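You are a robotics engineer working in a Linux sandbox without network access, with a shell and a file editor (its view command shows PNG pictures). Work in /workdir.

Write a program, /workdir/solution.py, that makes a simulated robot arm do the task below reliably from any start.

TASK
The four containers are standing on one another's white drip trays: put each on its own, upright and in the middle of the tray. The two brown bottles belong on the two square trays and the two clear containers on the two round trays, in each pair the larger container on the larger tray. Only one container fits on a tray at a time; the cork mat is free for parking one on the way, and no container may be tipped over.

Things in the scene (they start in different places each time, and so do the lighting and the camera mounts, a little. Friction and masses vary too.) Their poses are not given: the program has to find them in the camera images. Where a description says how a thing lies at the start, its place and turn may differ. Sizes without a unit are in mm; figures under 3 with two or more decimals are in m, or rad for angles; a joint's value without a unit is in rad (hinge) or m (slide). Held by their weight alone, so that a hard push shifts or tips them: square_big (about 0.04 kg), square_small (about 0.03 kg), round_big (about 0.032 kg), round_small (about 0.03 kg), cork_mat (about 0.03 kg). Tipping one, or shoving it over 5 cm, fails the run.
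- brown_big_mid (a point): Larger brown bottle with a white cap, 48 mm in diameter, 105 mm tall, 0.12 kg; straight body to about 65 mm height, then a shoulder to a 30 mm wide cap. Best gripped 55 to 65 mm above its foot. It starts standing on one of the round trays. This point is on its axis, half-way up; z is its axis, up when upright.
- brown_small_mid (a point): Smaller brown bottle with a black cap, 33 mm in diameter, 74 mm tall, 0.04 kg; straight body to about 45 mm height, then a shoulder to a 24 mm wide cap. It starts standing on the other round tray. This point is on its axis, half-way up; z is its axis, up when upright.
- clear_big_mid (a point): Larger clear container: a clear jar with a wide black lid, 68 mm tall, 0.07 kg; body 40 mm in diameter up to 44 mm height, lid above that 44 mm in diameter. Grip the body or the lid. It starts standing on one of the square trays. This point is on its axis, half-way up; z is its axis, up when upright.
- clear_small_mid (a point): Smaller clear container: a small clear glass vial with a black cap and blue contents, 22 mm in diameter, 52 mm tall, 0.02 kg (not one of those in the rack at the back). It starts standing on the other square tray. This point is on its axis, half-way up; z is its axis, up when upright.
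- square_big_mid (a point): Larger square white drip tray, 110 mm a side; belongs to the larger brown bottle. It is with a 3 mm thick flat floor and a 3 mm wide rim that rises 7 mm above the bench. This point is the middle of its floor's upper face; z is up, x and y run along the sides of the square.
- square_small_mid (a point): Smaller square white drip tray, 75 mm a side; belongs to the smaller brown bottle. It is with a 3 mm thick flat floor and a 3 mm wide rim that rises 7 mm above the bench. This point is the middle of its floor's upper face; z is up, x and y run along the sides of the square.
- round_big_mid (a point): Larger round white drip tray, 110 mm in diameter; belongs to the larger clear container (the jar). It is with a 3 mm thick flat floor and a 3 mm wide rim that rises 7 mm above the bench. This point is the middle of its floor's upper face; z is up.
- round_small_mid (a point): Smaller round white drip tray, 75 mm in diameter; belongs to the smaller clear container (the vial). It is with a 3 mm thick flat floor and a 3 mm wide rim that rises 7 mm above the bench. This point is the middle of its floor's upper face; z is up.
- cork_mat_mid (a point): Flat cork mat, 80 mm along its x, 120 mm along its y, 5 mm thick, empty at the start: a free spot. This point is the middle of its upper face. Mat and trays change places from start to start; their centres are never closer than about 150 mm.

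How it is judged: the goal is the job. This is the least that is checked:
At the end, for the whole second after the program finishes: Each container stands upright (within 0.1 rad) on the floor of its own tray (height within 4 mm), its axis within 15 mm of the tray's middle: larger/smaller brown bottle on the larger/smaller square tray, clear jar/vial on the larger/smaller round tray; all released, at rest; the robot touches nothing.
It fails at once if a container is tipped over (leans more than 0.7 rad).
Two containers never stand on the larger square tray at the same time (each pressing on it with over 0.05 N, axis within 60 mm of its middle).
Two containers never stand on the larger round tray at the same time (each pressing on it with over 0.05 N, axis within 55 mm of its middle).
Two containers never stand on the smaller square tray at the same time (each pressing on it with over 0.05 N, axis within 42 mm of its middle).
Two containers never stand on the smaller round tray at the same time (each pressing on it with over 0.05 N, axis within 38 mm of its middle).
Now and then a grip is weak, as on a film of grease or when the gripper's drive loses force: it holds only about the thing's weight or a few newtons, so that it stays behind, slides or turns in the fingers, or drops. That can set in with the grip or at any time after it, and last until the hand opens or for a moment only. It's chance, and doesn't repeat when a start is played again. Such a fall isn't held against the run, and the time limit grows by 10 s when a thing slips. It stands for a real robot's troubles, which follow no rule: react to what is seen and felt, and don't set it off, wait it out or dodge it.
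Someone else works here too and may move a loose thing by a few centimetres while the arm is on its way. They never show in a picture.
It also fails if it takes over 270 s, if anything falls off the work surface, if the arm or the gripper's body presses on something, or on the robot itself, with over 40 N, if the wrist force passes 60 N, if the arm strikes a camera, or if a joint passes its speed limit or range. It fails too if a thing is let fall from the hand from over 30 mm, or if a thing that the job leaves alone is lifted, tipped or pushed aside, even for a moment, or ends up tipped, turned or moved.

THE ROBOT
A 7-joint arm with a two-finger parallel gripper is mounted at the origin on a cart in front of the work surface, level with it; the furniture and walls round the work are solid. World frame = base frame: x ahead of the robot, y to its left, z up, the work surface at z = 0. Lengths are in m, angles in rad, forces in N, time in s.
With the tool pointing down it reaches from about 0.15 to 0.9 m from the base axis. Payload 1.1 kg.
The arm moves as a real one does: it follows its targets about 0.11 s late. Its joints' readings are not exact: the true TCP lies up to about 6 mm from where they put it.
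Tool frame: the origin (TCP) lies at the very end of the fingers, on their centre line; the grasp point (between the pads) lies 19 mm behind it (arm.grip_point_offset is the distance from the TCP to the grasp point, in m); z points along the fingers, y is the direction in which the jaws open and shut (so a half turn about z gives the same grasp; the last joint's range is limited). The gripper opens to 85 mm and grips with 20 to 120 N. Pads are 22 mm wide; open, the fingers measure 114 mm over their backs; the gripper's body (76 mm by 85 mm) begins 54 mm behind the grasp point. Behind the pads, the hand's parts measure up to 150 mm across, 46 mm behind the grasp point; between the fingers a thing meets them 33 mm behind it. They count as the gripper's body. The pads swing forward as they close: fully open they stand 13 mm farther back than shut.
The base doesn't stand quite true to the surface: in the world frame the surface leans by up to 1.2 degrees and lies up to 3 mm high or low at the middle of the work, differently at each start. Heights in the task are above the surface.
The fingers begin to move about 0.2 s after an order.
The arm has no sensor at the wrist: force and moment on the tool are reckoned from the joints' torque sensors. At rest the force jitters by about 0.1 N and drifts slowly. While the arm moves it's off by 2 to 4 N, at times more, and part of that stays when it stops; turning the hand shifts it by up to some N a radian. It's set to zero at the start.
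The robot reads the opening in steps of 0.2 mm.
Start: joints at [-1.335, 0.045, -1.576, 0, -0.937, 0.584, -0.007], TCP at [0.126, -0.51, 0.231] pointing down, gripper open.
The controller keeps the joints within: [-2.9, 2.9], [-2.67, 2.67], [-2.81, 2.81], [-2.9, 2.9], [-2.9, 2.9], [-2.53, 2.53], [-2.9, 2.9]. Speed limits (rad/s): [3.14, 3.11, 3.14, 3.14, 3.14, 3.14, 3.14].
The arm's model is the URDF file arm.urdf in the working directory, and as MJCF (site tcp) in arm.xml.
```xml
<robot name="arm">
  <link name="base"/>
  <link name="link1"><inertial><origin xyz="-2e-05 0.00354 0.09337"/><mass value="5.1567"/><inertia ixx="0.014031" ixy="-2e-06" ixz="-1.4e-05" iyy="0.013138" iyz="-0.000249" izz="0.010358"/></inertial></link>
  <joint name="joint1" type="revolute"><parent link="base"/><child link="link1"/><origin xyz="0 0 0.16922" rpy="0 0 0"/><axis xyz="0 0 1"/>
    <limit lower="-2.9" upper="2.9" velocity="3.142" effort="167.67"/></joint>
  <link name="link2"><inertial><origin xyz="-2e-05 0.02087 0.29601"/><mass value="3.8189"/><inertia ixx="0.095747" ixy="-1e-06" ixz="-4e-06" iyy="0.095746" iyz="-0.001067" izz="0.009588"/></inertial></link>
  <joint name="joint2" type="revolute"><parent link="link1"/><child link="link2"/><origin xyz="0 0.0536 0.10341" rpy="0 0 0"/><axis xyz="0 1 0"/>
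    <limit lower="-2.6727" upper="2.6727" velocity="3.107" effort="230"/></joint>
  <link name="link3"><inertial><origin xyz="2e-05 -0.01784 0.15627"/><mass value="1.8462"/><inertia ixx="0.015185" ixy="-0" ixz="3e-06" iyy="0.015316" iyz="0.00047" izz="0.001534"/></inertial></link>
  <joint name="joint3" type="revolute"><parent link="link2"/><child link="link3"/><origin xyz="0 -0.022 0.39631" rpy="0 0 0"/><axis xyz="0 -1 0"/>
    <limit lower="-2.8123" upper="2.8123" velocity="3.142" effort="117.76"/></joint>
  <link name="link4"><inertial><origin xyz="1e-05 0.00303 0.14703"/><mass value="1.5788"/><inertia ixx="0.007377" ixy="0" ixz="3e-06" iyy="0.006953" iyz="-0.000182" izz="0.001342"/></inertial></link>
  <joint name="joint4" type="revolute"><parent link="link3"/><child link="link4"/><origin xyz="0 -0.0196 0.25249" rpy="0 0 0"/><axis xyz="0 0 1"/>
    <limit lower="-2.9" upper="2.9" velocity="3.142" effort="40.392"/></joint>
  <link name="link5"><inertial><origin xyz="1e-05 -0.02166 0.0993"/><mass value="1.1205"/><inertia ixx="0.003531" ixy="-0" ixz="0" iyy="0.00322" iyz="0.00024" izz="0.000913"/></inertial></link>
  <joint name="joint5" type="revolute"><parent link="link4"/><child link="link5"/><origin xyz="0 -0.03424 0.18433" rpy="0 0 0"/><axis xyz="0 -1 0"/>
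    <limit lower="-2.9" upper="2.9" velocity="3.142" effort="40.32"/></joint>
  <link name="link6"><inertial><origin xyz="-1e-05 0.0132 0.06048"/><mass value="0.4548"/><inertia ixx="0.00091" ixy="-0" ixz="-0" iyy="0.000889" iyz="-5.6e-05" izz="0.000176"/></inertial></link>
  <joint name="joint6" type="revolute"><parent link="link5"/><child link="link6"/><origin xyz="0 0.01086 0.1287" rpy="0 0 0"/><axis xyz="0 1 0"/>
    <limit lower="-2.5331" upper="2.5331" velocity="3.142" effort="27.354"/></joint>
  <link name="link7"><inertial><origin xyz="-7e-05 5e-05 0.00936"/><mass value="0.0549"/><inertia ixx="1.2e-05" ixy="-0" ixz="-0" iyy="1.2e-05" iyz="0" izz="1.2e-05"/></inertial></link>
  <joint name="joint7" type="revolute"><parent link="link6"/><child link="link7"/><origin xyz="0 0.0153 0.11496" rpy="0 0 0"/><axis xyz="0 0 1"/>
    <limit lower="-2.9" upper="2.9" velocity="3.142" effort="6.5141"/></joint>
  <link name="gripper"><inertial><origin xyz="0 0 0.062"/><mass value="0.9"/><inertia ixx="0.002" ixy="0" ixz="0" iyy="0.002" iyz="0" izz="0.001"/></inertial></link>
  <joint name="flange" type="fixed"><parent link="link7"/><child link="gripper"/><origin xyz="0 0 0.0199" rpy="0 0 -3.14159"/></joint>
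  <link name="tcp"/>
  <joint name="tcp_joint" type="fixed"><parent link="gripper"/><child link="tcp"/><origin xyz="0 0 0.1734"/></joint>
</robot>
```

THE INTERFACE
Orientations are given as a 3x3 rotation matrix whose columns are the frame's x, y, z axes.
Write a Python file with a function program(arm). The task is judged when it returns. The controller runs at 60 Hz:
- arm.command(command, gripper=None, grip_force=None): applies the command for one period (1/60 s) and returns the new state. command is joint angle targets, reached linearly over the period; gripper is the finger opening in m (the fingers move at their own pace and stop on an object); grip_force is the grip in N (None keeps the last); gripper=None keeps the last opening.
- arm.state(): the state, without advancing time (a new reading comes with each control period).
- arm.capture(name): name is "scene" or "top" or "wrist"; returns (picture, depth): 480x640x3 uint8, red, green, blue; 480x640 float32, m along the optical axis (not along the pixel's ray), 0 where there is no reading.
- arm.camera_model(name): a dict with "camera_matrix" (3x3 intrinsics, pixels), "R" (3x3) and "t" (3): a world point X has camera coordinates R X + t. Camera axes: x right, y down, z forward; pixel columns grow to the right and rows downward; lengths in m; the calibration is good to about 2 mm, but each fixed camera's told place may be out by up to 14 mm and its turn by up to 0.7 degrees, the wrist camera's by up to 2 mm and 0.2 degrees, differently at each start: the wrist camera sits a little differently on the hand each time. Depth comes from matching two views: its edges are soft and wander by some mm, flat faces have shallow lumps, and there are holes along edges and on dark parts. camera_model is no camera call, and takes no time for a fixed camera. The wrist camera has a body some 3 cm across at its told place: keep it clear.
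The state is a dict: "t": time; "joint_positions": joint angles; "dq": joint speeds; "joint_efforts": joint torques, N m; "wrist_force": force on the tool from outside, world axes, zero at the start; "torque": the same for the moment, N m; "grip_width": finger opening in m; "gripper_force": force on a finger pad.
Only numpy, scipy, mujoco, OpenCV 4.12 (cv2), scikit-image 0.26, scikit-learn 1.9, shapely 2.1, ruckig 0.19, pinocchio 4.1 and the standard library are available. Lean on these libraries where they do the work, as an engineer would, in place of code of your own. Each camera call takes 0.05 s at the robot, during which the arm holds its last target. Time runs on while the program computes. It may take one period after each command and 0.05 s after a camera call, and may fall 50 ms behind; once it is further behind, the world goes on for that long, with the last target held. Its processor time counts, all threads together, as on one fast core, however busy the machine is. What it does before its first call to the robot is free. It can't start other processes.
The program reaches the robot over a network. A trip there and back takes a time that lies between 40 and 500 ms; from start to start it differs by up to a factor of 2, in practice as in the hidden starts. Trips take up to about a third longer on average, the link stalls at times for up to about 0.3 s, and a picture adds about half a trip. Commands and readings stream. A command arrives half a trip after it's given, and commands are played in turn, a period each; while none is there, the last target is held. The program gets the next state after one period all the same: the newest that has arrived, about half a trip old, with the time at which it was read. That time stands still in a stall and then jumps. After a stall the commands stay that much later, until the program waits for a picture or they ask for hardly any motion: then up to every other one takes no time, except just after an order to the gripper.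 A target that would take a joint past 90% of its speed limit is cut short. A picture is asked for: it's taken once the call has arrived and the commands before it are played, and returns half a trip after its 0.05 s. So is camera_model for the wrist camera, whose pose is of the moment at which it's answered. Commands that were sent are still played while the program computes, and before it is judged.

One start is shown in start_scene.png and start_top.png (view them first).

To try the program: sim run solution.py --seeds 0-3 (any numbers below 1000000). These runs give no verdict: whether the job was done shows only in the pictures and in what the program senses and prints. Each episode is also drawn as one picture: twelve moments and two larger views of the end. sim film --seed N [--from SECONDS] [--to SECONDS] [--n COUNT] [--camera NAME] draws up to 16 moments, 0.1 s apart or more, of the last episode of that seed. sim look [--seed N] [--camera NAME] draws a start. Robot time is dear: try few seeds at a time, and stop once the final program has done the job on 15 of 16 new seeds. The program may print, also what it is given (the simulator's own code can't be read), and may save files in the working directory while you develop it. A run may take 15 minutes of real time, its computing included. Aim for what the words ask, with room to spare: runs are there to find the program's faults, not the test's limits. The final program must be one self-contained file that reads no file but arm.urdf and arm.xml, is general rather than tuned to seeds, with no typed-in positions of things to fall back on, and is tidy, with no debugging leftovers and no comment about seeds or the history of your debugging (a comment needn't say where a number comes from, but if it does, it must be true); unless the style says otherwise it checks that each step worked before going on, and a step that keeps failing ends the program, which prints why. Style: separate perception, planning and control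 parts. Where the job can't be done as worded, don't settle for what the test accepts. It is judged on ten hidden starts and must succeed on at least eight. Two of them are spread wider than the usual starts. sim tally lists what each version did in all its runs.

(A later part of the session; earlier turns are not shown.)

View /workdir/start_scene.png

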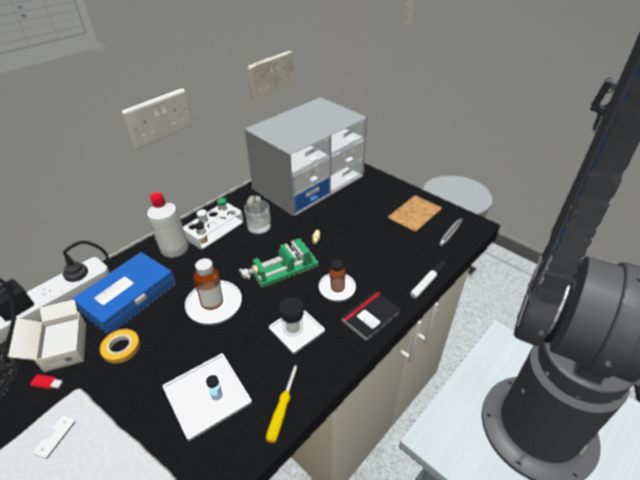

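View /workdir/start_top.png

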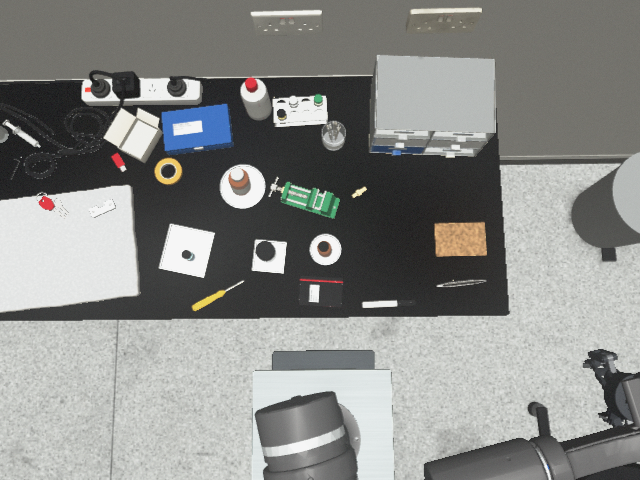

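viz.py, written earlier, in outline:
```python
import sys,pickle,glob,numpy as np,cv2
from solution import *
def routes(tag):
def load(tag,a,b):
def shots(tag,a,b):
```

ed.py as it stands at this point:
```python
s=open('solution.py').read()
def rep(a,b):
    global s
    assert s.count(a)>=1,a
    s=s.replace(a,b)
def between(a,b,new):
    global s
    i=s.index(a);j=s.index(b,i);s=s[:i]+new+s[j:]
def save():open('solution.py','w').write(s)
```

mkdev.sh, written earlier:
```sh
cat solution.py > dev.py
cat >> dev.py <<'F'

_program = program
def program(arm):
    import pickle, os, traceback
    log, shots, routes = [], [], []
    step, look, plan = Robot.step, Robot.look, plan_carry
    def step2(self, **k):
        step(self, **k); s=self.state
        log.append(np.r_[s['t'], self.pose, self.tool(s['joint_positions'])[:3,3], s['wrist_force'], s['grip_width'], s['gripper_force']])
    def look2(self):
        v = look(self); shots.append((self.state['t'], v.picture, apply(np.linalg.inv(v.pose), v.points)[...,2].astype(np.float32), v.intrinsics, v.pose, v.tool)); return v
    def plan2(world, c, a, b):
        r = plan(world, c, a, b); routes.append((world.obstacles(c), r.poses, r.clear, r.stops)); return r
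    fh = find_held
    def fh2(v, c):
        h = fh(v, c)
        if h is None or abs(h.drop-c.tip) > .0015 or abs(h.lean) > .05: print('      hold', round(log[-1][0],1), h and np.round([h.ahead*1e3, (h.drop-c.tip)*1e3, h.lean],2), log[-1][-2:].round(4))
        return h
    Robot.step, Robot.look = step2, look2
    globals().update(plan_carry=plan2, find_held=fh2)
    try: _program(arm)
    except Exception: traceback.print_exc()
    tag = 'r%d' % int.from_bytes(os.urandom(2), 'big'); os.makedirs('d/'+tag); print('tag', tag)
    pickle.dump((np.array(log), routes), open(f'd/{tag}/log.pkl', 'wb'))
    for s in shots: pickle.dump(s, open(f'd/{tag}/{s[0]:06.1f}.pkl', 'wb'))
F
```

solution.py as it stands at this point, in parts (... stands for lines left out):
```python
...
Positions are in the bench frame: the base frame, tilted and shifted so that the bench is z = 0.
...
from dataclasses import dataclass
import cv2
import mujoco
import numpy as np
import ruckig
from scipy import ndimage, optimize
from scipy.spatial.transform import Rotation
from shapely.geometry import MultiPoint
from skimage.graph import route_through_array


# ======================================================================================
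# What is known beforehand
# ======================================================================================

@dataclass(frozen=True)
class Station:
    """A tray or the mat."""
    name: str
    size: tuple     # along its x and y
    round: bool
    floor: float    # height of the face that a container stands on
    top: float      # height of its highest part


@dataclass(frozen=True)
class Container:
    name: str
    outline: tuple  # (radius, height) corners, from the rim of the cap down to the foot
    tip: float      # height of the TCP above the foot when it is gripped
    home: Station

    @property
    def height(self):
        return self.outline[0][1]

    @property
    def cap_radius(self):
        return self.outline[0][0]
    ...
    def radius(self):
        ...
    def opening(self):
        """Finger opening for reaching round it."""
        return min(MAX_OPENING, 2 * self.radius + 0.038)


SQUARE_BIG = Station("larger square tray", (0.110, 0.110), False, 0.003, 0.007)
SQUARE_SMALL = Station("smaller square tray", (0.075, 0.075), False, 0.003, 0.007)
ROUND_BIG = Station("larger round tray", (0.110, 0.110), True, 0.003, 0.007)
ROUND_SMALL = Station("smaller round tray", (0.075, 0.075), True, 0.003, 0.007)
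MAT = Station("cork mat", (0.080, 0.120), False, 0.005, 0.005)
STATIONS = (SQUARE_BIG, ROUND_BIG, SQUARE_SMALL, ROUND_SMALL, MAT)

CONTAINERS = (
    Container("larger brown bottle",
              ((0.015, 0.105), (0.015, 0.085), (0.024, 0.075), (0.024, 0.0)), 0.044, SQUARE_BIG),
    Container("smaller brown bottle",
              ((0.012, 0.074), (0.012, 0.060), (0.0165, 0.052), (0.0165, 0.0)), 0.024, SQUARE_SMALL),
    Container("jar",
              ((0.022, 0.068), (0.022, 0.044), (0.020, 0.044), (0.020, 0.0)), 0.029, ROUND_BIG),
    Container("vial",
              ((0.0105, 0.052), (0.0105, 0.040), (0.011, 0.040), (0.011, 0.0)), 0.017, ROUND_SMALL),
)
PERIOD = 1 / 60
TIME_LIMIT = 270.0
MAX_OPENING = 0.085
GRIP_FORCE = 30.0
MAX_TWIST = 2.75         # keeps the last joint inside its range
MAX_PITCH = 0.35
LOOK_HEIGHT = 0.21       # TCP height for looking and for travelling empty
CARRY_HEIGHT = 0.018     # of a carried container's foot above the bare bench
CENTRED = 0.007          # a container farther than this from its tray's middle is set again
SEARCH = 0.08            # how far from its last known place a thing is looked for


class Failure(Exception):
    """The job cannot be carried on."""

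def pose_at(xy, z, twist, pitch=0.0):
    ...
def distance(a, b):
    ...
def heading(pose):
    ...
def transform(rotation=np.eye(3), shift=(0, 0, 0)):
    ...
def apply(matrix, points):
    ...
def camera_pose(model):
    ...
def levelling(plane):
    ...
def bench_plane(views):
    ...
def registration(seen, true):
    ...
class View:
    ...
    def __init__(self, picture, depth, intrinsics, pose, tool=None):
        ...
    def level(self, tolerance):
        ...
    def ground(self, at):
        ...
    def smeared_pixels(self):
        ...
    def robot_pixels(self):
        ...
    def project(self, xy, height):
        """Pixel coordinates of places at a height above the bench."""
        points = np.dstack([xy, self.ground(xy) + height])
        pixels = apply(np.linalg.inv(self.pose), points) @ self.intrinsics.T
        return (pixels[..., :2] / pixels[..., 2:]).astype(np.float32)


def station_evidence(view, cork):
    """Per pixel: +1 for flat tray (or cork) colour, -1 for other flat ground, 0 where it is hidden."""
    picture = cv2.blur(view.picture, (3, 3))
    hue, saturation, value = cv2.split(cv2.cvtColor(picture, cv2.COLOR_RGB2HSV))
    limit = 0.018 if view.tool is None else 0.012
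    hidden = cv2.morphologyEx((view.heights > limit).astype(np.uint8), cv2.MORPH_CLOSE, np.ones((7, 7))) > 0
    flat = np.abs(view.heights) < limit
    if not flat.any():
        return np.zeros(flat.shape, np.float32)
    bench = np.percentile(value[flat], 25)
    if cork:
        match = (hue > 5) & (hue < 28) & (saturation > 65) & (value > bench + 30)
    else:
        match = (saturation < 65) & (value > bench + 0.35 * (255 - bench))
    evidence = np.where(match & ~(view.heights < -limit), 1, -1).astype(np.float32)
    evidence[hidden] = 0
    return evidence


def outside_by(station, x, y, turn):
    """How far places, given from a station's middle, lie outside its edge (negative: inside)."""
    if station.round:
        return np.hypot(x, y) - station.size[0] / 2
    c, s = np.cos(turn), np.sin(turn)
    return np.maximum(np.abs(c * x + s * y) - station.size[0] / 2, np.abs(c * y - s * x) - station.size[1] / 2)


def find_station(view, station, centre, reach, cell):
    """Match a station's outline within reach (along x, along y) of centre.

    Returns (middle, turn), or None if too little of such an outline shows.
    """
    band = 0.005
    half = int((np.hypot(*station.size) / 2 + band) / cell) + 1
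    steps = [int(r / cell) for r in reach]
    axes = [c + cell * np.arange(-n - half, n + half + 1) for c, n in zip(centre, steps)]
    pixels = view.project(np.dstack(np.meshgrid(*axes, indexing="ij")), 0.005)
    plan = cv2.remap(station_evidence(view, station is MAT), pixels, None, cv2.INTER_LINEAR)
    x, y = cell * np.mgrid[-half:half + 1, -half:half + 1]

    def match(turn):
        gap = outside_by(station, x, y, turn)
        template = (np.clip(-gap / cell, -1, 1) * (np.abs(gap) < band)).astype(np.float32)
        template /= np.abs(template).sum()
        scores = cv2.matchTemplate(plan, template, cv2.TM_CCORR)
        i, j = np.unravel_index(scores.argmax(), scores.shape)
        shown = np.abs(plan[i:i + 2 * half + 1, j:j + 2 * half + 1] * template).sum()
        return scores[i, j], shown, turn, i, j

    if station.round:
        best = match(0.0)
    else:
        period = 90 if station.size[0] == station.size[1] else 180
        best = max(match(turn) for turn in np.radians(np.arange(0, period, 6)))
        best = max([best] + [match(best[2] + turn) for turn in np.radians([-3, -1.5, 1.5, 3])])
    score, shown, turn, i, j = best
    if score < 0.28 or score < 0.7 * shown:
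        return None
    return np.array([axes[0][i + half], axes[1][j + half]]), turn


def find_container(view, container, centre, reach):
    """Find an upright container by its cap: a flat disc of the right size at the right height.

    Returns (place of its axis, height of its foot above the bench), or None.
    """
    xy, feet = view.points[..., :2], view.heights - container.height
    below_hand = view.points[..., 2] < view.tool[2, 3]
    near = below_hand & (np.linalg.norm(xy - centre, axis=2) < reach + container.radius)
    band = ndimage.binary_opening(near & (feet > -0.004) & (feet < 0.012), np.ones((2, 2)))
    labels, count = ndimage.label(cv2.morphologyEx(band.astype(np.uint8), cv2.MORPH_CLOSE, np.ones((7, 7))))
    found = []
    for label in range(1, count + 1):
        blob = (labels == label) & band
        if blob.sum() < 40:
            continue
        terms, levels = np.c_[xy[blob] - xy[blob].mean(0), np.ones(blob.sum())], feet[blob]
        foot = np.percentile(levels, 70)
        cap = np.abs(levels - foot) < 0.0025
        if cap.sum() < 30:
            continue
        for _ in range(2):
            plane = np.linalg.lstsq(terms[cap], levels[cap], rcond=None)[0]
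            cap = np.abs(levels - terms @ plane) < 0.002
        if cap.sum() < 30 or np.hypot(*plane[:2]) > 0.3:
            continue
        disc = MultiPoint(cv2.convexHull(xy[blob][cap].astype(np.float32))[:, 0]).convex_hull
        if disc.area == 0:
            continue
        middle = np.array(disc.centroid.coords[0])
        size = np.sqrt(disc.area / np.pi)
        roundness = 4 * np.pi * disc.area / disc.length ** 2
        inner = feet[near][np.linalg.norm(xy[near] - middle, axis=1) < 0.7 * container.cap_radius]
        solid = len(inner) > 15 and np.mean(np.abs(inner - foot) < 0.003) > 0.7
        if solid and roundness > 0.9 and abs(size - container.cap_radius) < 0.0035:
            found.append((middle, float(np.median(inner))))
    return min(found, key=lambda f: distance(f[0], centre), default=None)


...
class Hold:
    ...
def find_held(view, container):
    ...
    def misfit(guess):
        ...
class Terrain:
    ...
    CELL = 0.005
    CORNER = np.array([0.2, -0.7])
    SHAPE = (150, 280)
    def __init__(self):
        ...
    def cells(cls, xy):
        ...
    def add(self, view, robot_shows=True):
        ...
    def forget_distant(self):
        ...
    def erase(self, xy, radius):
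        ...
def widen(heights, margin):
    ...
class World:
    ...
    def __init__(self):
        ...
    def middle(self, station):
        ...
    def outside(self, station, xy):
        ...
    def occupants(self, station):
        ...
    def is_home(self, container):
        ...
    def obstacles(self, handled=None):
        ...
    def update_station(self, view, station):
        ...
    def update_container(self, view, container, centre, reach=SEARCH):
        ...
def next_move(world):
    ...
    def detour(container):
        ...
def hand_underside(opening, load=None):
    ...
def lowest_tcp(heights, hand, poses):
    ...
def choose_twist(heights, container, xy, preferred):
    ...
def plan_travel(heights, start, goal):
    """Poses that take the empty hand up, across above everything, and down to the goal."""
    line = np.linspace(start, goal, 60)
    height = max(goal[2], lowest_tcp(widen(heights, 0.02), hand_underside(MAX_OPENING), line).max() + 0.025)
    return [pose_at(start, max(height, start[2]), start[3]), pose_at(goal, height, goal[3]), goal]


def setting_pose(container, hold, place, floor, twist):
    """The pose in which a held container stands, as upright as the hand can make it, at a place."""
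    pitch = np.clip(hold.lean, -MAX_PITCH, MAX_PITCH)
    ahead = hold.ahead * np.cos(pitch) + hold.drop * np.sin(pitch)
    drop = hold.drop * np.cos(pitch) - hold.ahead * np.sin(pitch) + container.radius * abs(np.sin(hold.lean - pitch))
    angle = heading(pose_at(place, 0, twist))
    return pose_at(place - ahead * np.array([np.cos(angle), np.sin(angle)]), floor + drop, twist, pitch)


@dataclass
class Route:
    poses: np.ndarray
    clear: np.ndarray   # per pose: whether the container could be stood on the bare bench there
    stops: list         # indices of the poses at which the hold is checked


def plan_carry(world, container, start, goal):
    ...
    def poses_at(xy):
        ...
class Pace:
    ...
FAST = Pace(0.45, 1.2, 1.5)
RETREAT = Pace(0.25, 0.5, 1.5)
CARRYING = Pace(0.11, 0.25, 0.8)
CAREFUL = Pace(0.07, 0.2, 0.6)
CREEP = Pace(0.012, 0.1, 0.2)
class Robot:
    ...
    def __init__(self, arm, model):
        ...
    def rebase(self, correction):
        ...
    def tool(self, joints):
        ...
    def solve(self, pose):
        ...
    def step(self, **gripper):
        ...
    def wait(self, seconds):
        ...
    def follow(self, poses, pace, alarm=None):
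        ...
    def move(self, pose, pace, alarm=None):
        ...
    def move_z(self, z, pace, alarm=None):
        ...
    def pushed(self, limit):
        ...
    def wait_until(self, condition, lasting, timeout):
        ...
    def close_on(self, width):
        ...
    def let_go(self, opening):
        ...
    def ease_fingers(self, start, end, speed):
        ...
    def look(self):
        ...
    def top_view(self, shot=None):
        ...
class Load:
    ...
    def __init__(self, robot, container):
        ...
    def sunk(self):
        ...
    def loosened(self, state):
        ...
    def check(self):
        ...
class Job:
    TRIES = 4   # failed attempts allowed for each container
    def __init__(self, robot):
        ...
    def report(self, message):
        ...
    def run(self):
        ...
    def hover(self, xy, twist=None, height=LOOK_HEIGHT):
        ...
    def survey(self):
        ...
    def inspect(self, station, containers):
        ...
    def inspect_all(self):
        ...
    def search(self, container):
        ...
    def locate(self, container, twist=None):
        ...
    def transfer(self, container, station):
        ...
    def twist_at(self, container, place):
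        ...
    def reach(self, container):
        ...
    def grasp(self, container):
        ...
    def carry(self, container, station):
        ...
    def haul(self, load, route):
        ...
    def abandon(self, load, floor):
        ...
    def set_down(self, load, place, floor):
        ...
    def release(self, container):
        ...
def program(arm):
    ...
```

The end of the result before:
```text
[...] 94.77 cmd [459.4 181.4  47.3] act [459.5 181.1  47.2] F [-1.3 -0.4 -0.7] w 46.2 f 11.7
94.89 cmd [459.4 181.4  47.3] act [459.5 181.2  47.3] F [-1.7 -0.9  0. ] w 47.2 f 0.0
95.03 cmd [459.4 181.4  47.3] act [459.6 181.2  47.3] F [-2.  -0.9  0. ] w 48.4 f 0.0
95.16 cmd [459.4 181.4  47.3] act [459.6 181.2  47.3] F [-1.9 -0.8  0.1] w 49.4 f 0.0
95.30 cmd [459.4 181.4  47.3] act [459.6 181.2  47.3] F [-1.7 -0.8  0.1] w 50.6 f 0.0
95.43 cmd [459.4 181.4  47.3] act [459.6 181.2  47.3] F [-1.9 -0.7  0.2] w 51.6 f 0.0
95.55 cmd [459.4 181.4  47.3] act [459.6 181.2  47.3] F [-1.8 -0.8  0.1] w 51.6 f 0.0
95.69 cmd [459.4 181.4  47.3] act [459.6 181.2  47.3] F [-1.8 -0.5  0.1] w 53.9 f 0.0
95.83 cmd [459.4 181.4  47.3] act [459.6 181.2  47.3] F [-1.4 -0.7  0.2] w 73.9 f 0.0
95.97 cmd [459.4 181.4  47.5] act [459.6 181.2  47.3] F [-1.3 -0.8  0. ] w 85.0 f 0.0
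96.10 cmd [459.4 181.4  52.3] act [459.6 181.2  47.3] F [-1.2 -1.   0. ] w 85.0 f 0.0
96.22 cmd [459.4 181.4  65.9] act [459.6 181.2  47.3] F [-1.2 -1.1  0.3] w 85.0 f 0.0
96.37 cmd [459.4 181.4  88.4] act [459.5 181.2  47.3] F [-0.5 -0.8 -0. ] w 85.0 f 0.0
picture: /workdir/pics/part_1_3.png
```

```bash
cd /workdir; cat > t4.py <<'E'
from viz import *
np.set_printoptions(precision=3,suppress=True)
for tag in sys.argv[1:]:
 for C in CONTAINERS:
  print(tag,C.name)
  for t,v in load(tag,0,999):
    if v.tool[2,3]<C.height+.01:continue
    f=find_container(v,C,v.tool[:2,3],.03)
    if not f: continue
    k=(np.linalg.norm(v.points[...,:2]-f[0],axis=2)<.75*C.cap_radius)&(abs(v.heights-C.height-f[1])<.003)
    co=np.linalg.lstsq(np.c_[v.points[k][:,:2]-f[0],np.ones(k.sum())],v.heights[k],rcond=None)[0]
    print('  %.1f z=%.2f'%(t,v.tool[2,3]),f[0],'foot %.1f'%(f[1]*1e3),'lean',-co[:2],'%.3f'%np.hypot(*co[:2]))
E
python t4.py r34915 r40901
```

```text
r34915 larger brown bottle
  4.6 z=0.21 [ 0.453 -0.295] foot 2.9 lean [ 0.05  -0.041] 0.065
  14.5 z=0.21 [ 0.456 -0.294] foot 3.0 lean [ 0.038 -0.047] 0.060
  16.6 z=0.13 [ 0.456 -0.294] foot 2.9 lean [ 0.044 -0.046] 0.064
  39.6 z=0.21 [0.367 0.324] foot 5.0 lean [0.059 0.029] 0.066
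  64.5 z=0.21 [0.368 0.325] foot 4.9 lean [0.056 0.035] 0.067
  66.5 z=0.13 [0.367 0.324] foot 4.9 lean [0.05  0.028] 0.058
  82.6 z=0.21 [0.461 0.181] foot 2.9 lean [0.063 0.009] 0.064
  83.7 z=0.21 [0.462 0.181] foot 3.0 lean [0.062 0.019] 0.065
  85.9 z=0.13 [0.461 0.182] foot 2.9 lean [0.06  0.011] 0.061
  98.6 z=0.21 [0.461 0.18 ] foot 2.9 lean [0.06  0.017] 0.062
  99.7 z=0.21 [0.462 0.18 ] foot 2.9 lean [0.045 0.014] 0.047
  101.7 z=0.13 [0.461 0.18 ] foot 2.9 lean [0.061 0.014] 0.062
  114.5 z=0.21 [0.461 0.181] foot 2.9 lean [0.065 0.007] 0.065
  115.6 z=0.21 [0.462 0.181] foot 2.9 lean [0.057 0.008] 0.058
  117.7 z=0.13 [0.461 0.182] foot 2.9 lean [0.057 0.013] 0.059
  130.5 z=0.21 [0.462 0.181] foot 2.9 lean [0.061 0.004] 0.062
r34915 smaller brown bottle
  6.2 z=0.21 [ 0.491 -0.153] foot 2.4 lean [0.046 0.008] 0.047
r34915 jar
  8.2 z=0.21 [0.455 0.174] foot 3.1 lean [ 0. -0.] 0.000
  41.3 z=0.21 [0.456 0.175] foot 3.1 lean [0.002 0.008] 0.008
  43.5 z=0.09 [0.455 0.175] foot 3.2 lean [-0.    -0.003] 0.003
  61.8 z=0.21 [ 0.452 -0.288] foot 3.2 lean [ 0.001 -0.004] 0.004
r34915 vial
  9.9 z=0.21 [0.594 0.2  ] foot 3.2 lean [-0.016 -0.021] 0.026
r40901 larger brown bottle
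  9.3 z=0.21 [0.418 0.122] foot 2.8 lean [-0.011  0.069] 0.070
  40.9 z=0.21 [0.42  0.126] foot 2.9 lean [-0.011  0.056] 0.057
  43.4 z=0.13 [0.42  0.126] foot 2.8 lean [-0.023  0.057] 0.061
  61.0 z=0.21 [0.599 0.245] foot 2.8 lean [-0.05   0.013] 0.051
  131.8 z=0.21 [0.599 0.247] foot 2.9 lean [-0.066 -0.007] 0.066
r40901 smaller brown bottle
  5.2 z=0.21 [ 0.442 -0.208] foot 2.3 lean [ 0.044 -0.044] 0.063
  83.5 z=0.21 [ 0.445 -0.205] foot 2.3 lean [ 0.033 -0.044] 0.055
  86.1 z=0.09 [ 0.445 -0.205] foot 2.3 lean [ 0.044 -0.041] 0.060
  107.5 z=0.21 [0.436 0.309] foot 2.1 lean [0.069 0.003] 0.069
  133.8 z=0.21 [0.438 0.31 ] foot 2.4 lean [0.041 0.012] 0.043
r40901 jar
  11.2 z=0.21 [0.432 0.304] foot 3.1 lean [0.003 0.006] 0.006
  62.9 z=0.21 [0.43  0.306] foot 3.0 lean [ 0.003 -0.008] 0.009
  65.5 z=0.09 [0.432 0.307] foot 3.1 lean [-0.002 -0.002] 0.003
  81.4 z=0.21 [0.421 0.121] foot 3.0 lean [-0.002 -0.007] 0.007
  129.9 z=0.21 [0.424 0.123] foot 3.0 lean [-0.003 -0.007] 0.008
r40901 vial
  13.1 z=0.21 [0.591 0.237] foot 3.1 lean [0.02  0.018] 0.027
  14.8 z=0.21 [0.591 0.238] foot 3.1 lean [-0.022 -0.006] 0.022
  17.5 z=0.07 [0.591 0.24 ] foot 3.0 lean [-0.     0.001] 0.001
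  38.5 z=0.21 [ 0.562 -0.223] foot 5.0 lean [0.008 0.032] 0.033
  110.4 z=0.21 [ 0.562 -0.223] foot 4.9 lean [-0.015  0.011] 0.019
  112.9 z=0.07 [ 0.562 -0.223] foot 5.0 lean [-0.     0.005] 0.005
  126.7 z=0.21 [ 0.444 -0.206] foot 3.0 lean [-0.007  0.003] 0.007
  127.7 z=0.21 [ 0.444 -0.206] foot 3.0 lean [ 0.014 -0.017] 0.022
```

```bash
cd /workdir; python - <<'E'
from ed import *
rep("    home: Station\n","    home: Station\n    rest_lean: float = 0.0  # the lean at which it comes to rest when left standing\n")
rep("0.044, SQUARE_BIG)","0.044, SQUARE_BIG, 0.06)")
rep("0.024, SQUARE_SMALL)","0.024, SQUARE_SMALL, 0.06)")
rep("found.append((middle, float(np.median(inner))))","found.append((middle + plane[:2] * container.height / 2, float(np.median(inner))))")
rep("Returns (place of its axis, height of its foot above the bench), or None.","Returns (place of its axis half-way up, height of its foot above the bench), or None.")
between("def setting_pose","@dataclass\nclass Route",'''def setting_pose(container, hold, place, floor, twist):
    """The pose in which a held container stands as it would by itself, its middle over a place."""
    excess = hold.lean - np.clip(hold.lean, -container.rest_lean, container.rest_lean)
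    pitch = np.clip(excess, -MAX_PITCH, MAX_PITCH)
    c, s = np.cos(pitch), np.sin(pitch)
    ahead = hold.ahead * c + hold.drop * s + container.height / 2 * np.sin(hold.lean - pitch)
    drop = hold.drop * c - hold.ahead * s + container.radius * abs(np.sin(excess - pitch))
    angle = heading(pose_at(place, 0, twist))
    return pose_at(place - ahead * np.array([np.cos(angle), np.sin(angle)]), floor + drop, twist, pitch)


''')
# The cap's slope is fitted away from its rounded rim.
rep('''        inner = feet[near][np.linalg.norm(xy[near] - middle, axis=1) < 0.7 * container.cap_radius]
        solid = len(inner) > 15 and np.mean(np.abs(inner - foot) < 0.003) > 0.7
        if solid and roundness > 0.9 and abs(size - container.cap_radius) < 0.0035:
            found.append((middle + plane[:2] * container.height / 2, float(np.median(inner))))
''','''        inner = near & (np.linalg.norm(xy - middle, axis=2) < 0.7 * container.cap_radius)
        face = inner & (np.abs(feet - foot) < 0.004)
        solid = face.sum() > max(15, 0.7 * inner.sum())
        if solid and roundness > 0.9 and abs(size - container.cap_radius) < 0.0035:
            *slope, foot = np.linalg.lstsq(np.c_[xy[face] - middle, np.ones(face.sum())], feet[face], rcond=None)[0]
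            found.append((middle + np.array(slope) * container.height / 2, foot))
''')
rep("CENTRED = 0.007 ","CENTRED = 0.008 ")
save()
E
sed -i "s/L\[min(i+40,len(L)-1),11\]<L\[i,11\]+.01/L[min(i+40,len(L)-1),11]<L[i,11]+.002/; s/round(L\[i,0\],1)/float(round(L[i,0],1))/" mkdev.sh
sh mkdev.sh; sim run dev.py --seeds 3,8,9,10,11,12 | grep -v -e '->' -e drawn
```

```text
seed 3: ran (155.9 s, 4.15 s of it while the program computed)
  peaks (forces smoothed over 0.04 s; joint_speed as a share of its limit): {'wrist_N': 16.09, 'joint_speed': 0.36}
  printed:
      39.0 s  larger brown bottle stands 0.5 mm from the middle of the cork mat
      61.6 s  jar stands 1.2 mm from the middle of the larger round tray
      81.3 s  larger brown bottle stands 2.9 mm from the middle of the larger square tray
     101.0 s  vial stands 2.6 mm from the middle of the cork mat
     123.7 s  smaller brown bottle stands 1.9 mm from the middle of the smaller square tray
     147.5 s  vial stands 2.5 mm from the middle of the smaller round tray
     154.0 s  done: every container stands in the middle of its own tray
    force dips [109.2]
    tag r34548
seed 8: ran (154.78 s, 4.07 s of it while the program computed)
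  peaks (forces smoothed over 0.04 s; joint_speed as a share of its limit): {'wrist_N': 14.16, 'joint_speed': 0.34}
  printed:
      34.5 s  smaller brown bottle stands 2.2 mm from the middle of the cork mat
      55.6 s  jar stands 1.4 mm from the middle of the larger round tray
      75.6 s  smaller brown bottle stands 1.3 mm from the middle of the smaller square tray
      95.8 s  larger brown bottle stands 4.6 mm from the middle of the cork mat
     119.0 s  vial stands 1.5 mm from the middle of the smaller round tray
          hold 127.2 [ 3.77 -1.63 -0.06] [ 0.046  31.9597]
          hold 130.8 [ 4.   -1.68 -0.07] [ 0.046  31.9643]
          hold 133.6 [ 3.65 -1.59 -0.06] [ 0.046  31.9658]
          hold 137.3 [ 3.8  -1.67 -0.07] [ 0.046  31.9672]
          hold 139.6 [ 3.95 -1.78 -0.07] [ 0.046  31.9672]
     146.3 s  larger brown bottle stands 3.0 mm from the middle of the larger square tray
     152.8 s  done: every container stands in the middle of its own tray
    force dips []
    tag r40277
seed 9: ran (7.79 s, 0.45 s of it while the program computed)
  peaks (forces smoothed over 0.04 s; joint_speed as a share of its limit): {'wrist_N': 1.36, 'joint_speed': 0.3}
  printed:
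       5.9 s  stopped: the cork mat cannot be found
    force dips []
    tag r41141
seed 10: ran (4.37 s, 0.43 s of it while the program computed)
  peaks (forces smoothed over 0.04 s; joint_speed as a share of its limit): {'wrist_N': 0.07, 'joint_speed': 0.0}
  printed:
       0.0 s  stopped: not seen from above: cork mat
    force dips []
    tag r38760
seed 11: ran (138.39 s, 4.08 s of it while the program computed)
  peaks (forces smoothed over 0.04 s; joint_speed as a share of its limit): {'wrist_N': 16.91, 'joint_speed': 0.36}
  printed:
      33.9 s  larger brown bottle stands 2.1 mm from the middle of the cork mat
      56.3 s  jar stands 2.6 mm from the middle of the larger round tray
      73.2 s  larger brown bottle stands 2.8 mm from the middle of the larger square tray
      93.4 s  smaller brown bottle stands 1.2 mm from the middle of the cork mat
     112.2 s  vial stands 2.3 mm from the middle of the smaller round tray
     130.4 s  smaller brown bottle stands 2.4 mm from the middle of the smaller square tray
     136.5 s  done: every container stands in the middle of its own tray
    force dips []
    tag r14960
seed 12: ran (162.12 s, 4.13 s of it while the program computed)
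  peaks (forces smoothed over 0.04 s; joint_speed as a share of its limit): {'wrist_N': 13.53, 'joint_speed': 0.37}
  printed:
      37.3 s  smaller brown bottle stands 1.6 mm from the middle of the cork mat
      61.3 s  vial stands 2.3 mm from the middle of the smaller round tray
      81.9 s  smaller brown bottle stands 1.3 mm from the middle of the smaller square tray
     108.5 s  jar stands 0.8 mm from the middle of the cork mat
     128.6 s  larger brown bottle stands 3.5 mm from the middle of the larger square tray
     153.0 s  jar stands 0.7 mm from the middle of the larger round tray
     160.1 s  done: every container stands in the middle of its own tray
    force dips []
    tag r6032
6 run
```

```bash
cd /workdir; python viz.py "shots('r41141',0,10)"; sim look --seed 9 --camera top;sim look --seed 10 --camera top; python -c "
import cv2,numpy as np,glob,os
f=sorted(glob.glob('pics/look_*'),key=os.path.getmtime)[-2:];print(f)
a=cv2.imread('m0.png');cv2.imwrite('m.png',np.vstack([a[:480,:1280],np.hstack([cv2.imread(x) for x in f])]))"
```

View /workdir/m.png

```text
picture: /workdir/pics/look_8.png
picture: /workdir/pics/look_9.png
['pics/look_8.png', 'pics/look_9.png']
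```

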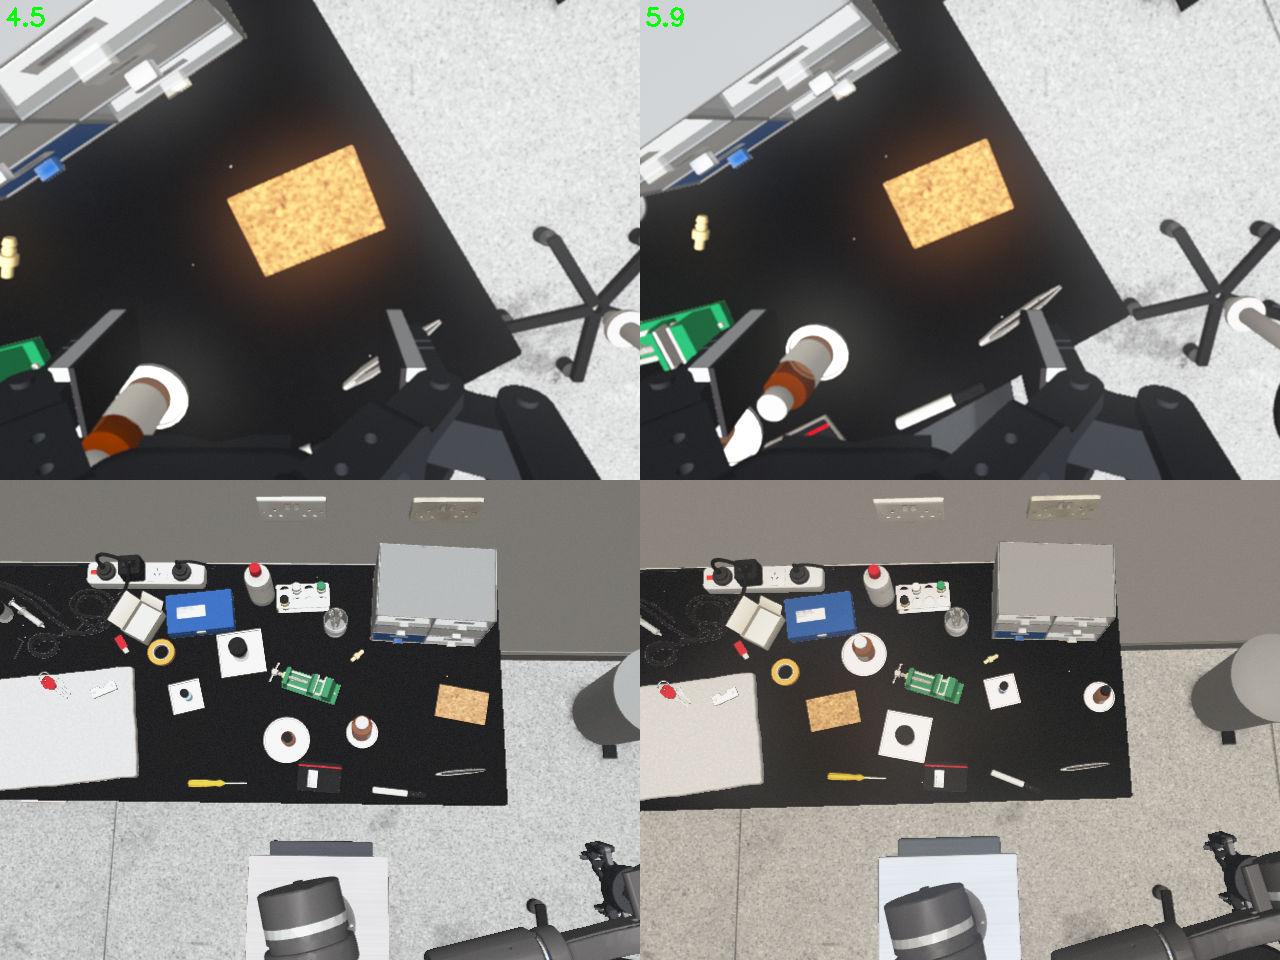

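```bash
cd /workdir; python - <<'E'
from ed import *
between("def station_evidence","def outside_by",'''def station_evidence(view, station, xy, cell):
    """For a grid of places: +1 where flat and coloured like the station, -1 for other ground, 0 if hidden.

    Brightness is judged against the surroundings, as glare can make the dark bench glow.
    """
    pixels = view.project(xy, 0.005)
    picture = cv2.remap(view.picture, pixels, None, cv2.INTER_LINEAR, borderMode=cv2.BORDER_REPLICATE)
    grey = cv2.cvtColor(picture, cv2.COLOR_RGB2GRAY).astype(np.float32)
    window = np.ones((2 * round(0.008 / cell) + 1,) * 2)
    darkest, brightest = cv2.erode(grey, window), cv2.dilate(grey, window)
    bright = grey > darkest + np.maximum(0.42 * (brightest - darkest), 20)
    red, _, blue = cv2.split(cv2.blur(picture, (3, 3)).astype(np.float32))
    warmth = (red - blue) / np.maximum(np.maximum(red, blue), 1)
    coloured = warmth > 0.2 if station is MAT else np.abs(warmth) < 0.28

    limit = 0.02 if view.tool is None else 0.012
    hidden = cv2.morphologyEx((view.heights > limit).astype(np.uint8), cv2.MORPH_CLOSE, np.ones((7, 7)))
    shown = cv2.remap(1 - hidden, pixels, None, cv2.INTER_NEAREST)
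    off_bench = cv2.remap((view.heights < -limit).astype(np.uint8), pixels, None, cv2.INTER_NEAREST) > 0
    return (np.where(bright & coloured & ~off_bench, 1, -1) * shown).astype(np.float32)


''')
between("    pixels = view.project(np.dstack(np.meshgrid","    x, y = cell * np.mgrid",'''    plan = station_evidence(view, station, np.dstack(np.meshgrid(*axes, indexing="ij")), cell)
''')
save()
E
mkdir -p tops; cat > probe2.py <<'E'
import pickle,os
def program(arm):
    pickle.dump((*arm.capture('top'),arm.camera_model('top')),open('tops/%s.pkl'%os.urandom(3).hex(),'wb'))
E
sim run probe2.py --seeds 9,10,20-45 | tail -1
cat > t5.py <<'E'
import glob,pickle,numpy as np,cv2
src=open('solution.py').read().replace("    if score < 0.28","    DBG.append((score,shown))\n    if score < 0.28");DBG=[];exec(src)
T=[];A=[]
for f in sorted(glob.glob('tops/*')):
    im,dep,c=pickle.load(open(f,'rb'));v=View(im,dep,c['camera_matrix'],camera_pose(c)).level(.05)
    v=View(im,dep,c['camera_matrix'],levelling(v.plane)@camera_pose(c));e=Terrain.CELL*np.array(Terrain.SHAPE)/2;I=im[...,::-1].copy();DBG.clear()
    for s,n in zip(STATIONS,'SRsrM'):
        r=find_station(v,s,Terrain.CORNER+e,e,.002)
        if r: p=v.project(r[0][None,None],0)[0,0];cv2.putText(I,n,(int(p[0])-8,int(p[1])+8),0,.9,(255,0,255),2);A.append(r[0])
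        else: print('MISS',s.name)
    print(f,' '.join('%.2f/%.2f'%(a/b,b) for a,b in DBG));T.append(I[90:330,100:520])
print(np.min(A,0),np.max(A,0))
cv2.imwrite('m.png',np.vstack([np.hstack(T[i:i+4]) for i in range(0,28,4)]))
E
python t5.py
```

View /workdir/m.png

```text
28 run
tops/076e3e.pkl 0.93/1.00 0.97/0.97 0.90/0.98 0.95/0.92 0.97/1.00
tops/15e56a.pkl 0.92/1.00 0.95/1.00 0.92/0.97 0.98/0.96 0.96/1.00
tops/20b5eb.pkl 0.94/1.00 0.98/1.00 0.93/1.00 0.94/0.78 0.96/1.00
tops/2f4770.pkl 0.92/1.00 0.96/1.00 0.94/0.83 0.96/0.86 0.99/1.00
tops/376c93.pkl 0.93/1.00 0.91/1.00 0.92/1.00 0.95/0.72 0.97/1.00
tops/4f8ecc.pkl 0.91/1.00 0.94/1.00 0.93/1.00 0.96/0.95 0.99/1.00
tops/67f90d.pkl 0.92/1.00 0.96/1.00 0.94/1.00 0.95/0.76 0.98/1.00
tops/6c455b.pkl 0.94/1.00 0.93/0.99 0.96/1.00 0.95/0.96 0.99/1.00
tops/6cc63e.pkl 0.92/1.00 0.95/1.00 0.92/1.00 0.96/0.91 0.95/1.00
tops/769a33.pkl 0.92/1.00 0.95/0.99 0.88/0.93 0.98/0.97 0.97/1.00
tops/7ad6df.pkl 0.93/1.00 0.95/1.00 0.94/1.00 0.95/0.96 0.98/1.00
tops/7ba40d.pkl 0.89/1.00 0.92/1.00 0.95/0.96 0.90/0.91 0.95/1.00
tops/7f09fe.pkl 0.93/1.00 0.97/1.00 0.90/1.00 0.95/1.00 0.97/1.00
tops/845127.pkl 0.96/1.00 0.97/1.00 0.96/1.00 0.95/0.76 0.95/1.00
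tops/899ebc.pkl 0.88/1.00 0.96/1.00 0.91/1.00 0.94/0.97 0.97/1.00
tops/8d5561.pkl 0.94/1.00 0.98/0.99 0.91/1.00 0.94/0.98 0.96/1.00
tops/9057f4.pkl 0.92/1.00 0.97/1.00 0.94/1.00 0.92/1.00 1.00/1.00
tops/99174e.pkl 0.96/1.00 0.98/0.98 0.96/1.00 0.94/0.95 0.96/1.00
tops/9b0563.pkl 0.94/1.00 0.96/1.00 0.92/1.00 0.95/0.79 0.98/1.00
tops/9b6bcd.pkl 0.93/1.00 0.94/1.00 0.94/1.00 0.92/0.91 0.98/1.00
tops/b2911b.pkl 0.95/1.00 0.95/1.00 0.90/1.00 0.97/1.00 0.99/1.00
tops/b65cff.pkl 0.92/1.00 0.98/1.00 0.93/1.00 0.99/0.77 0.95/1.00
tops/bbf47b.pkl 0.93/1.00 0.94/0.98 0.93/1.00 0.98/0.87 1.00/1.00
tops/c76f33.pkl 0.90/1.00 0.97/1.00 0.95/0.98 0.96/0.74 0.97/1.00
tops/c7b368.pkl 0.91/1.00 0.97/1.00 0.93/1.00 0.92/0.82 0.97/1.00
tops/e249da.pkl 0.95/1.00 0.99/1.00 0.95/1.00 1.00/0.72 0.94/1.00
tops/e58d40.pkl 0.93/1.00 0.98/1.00 0.96/1.00 0.91/0.81 0.96/1.00
tops/e8d5c9.pkl 0.98/1.00 0.98/1.00 0.93/0.80 0.95/0.78 0.98/1.00
[ 0.341 -0.376] [0.665 0.328]
```

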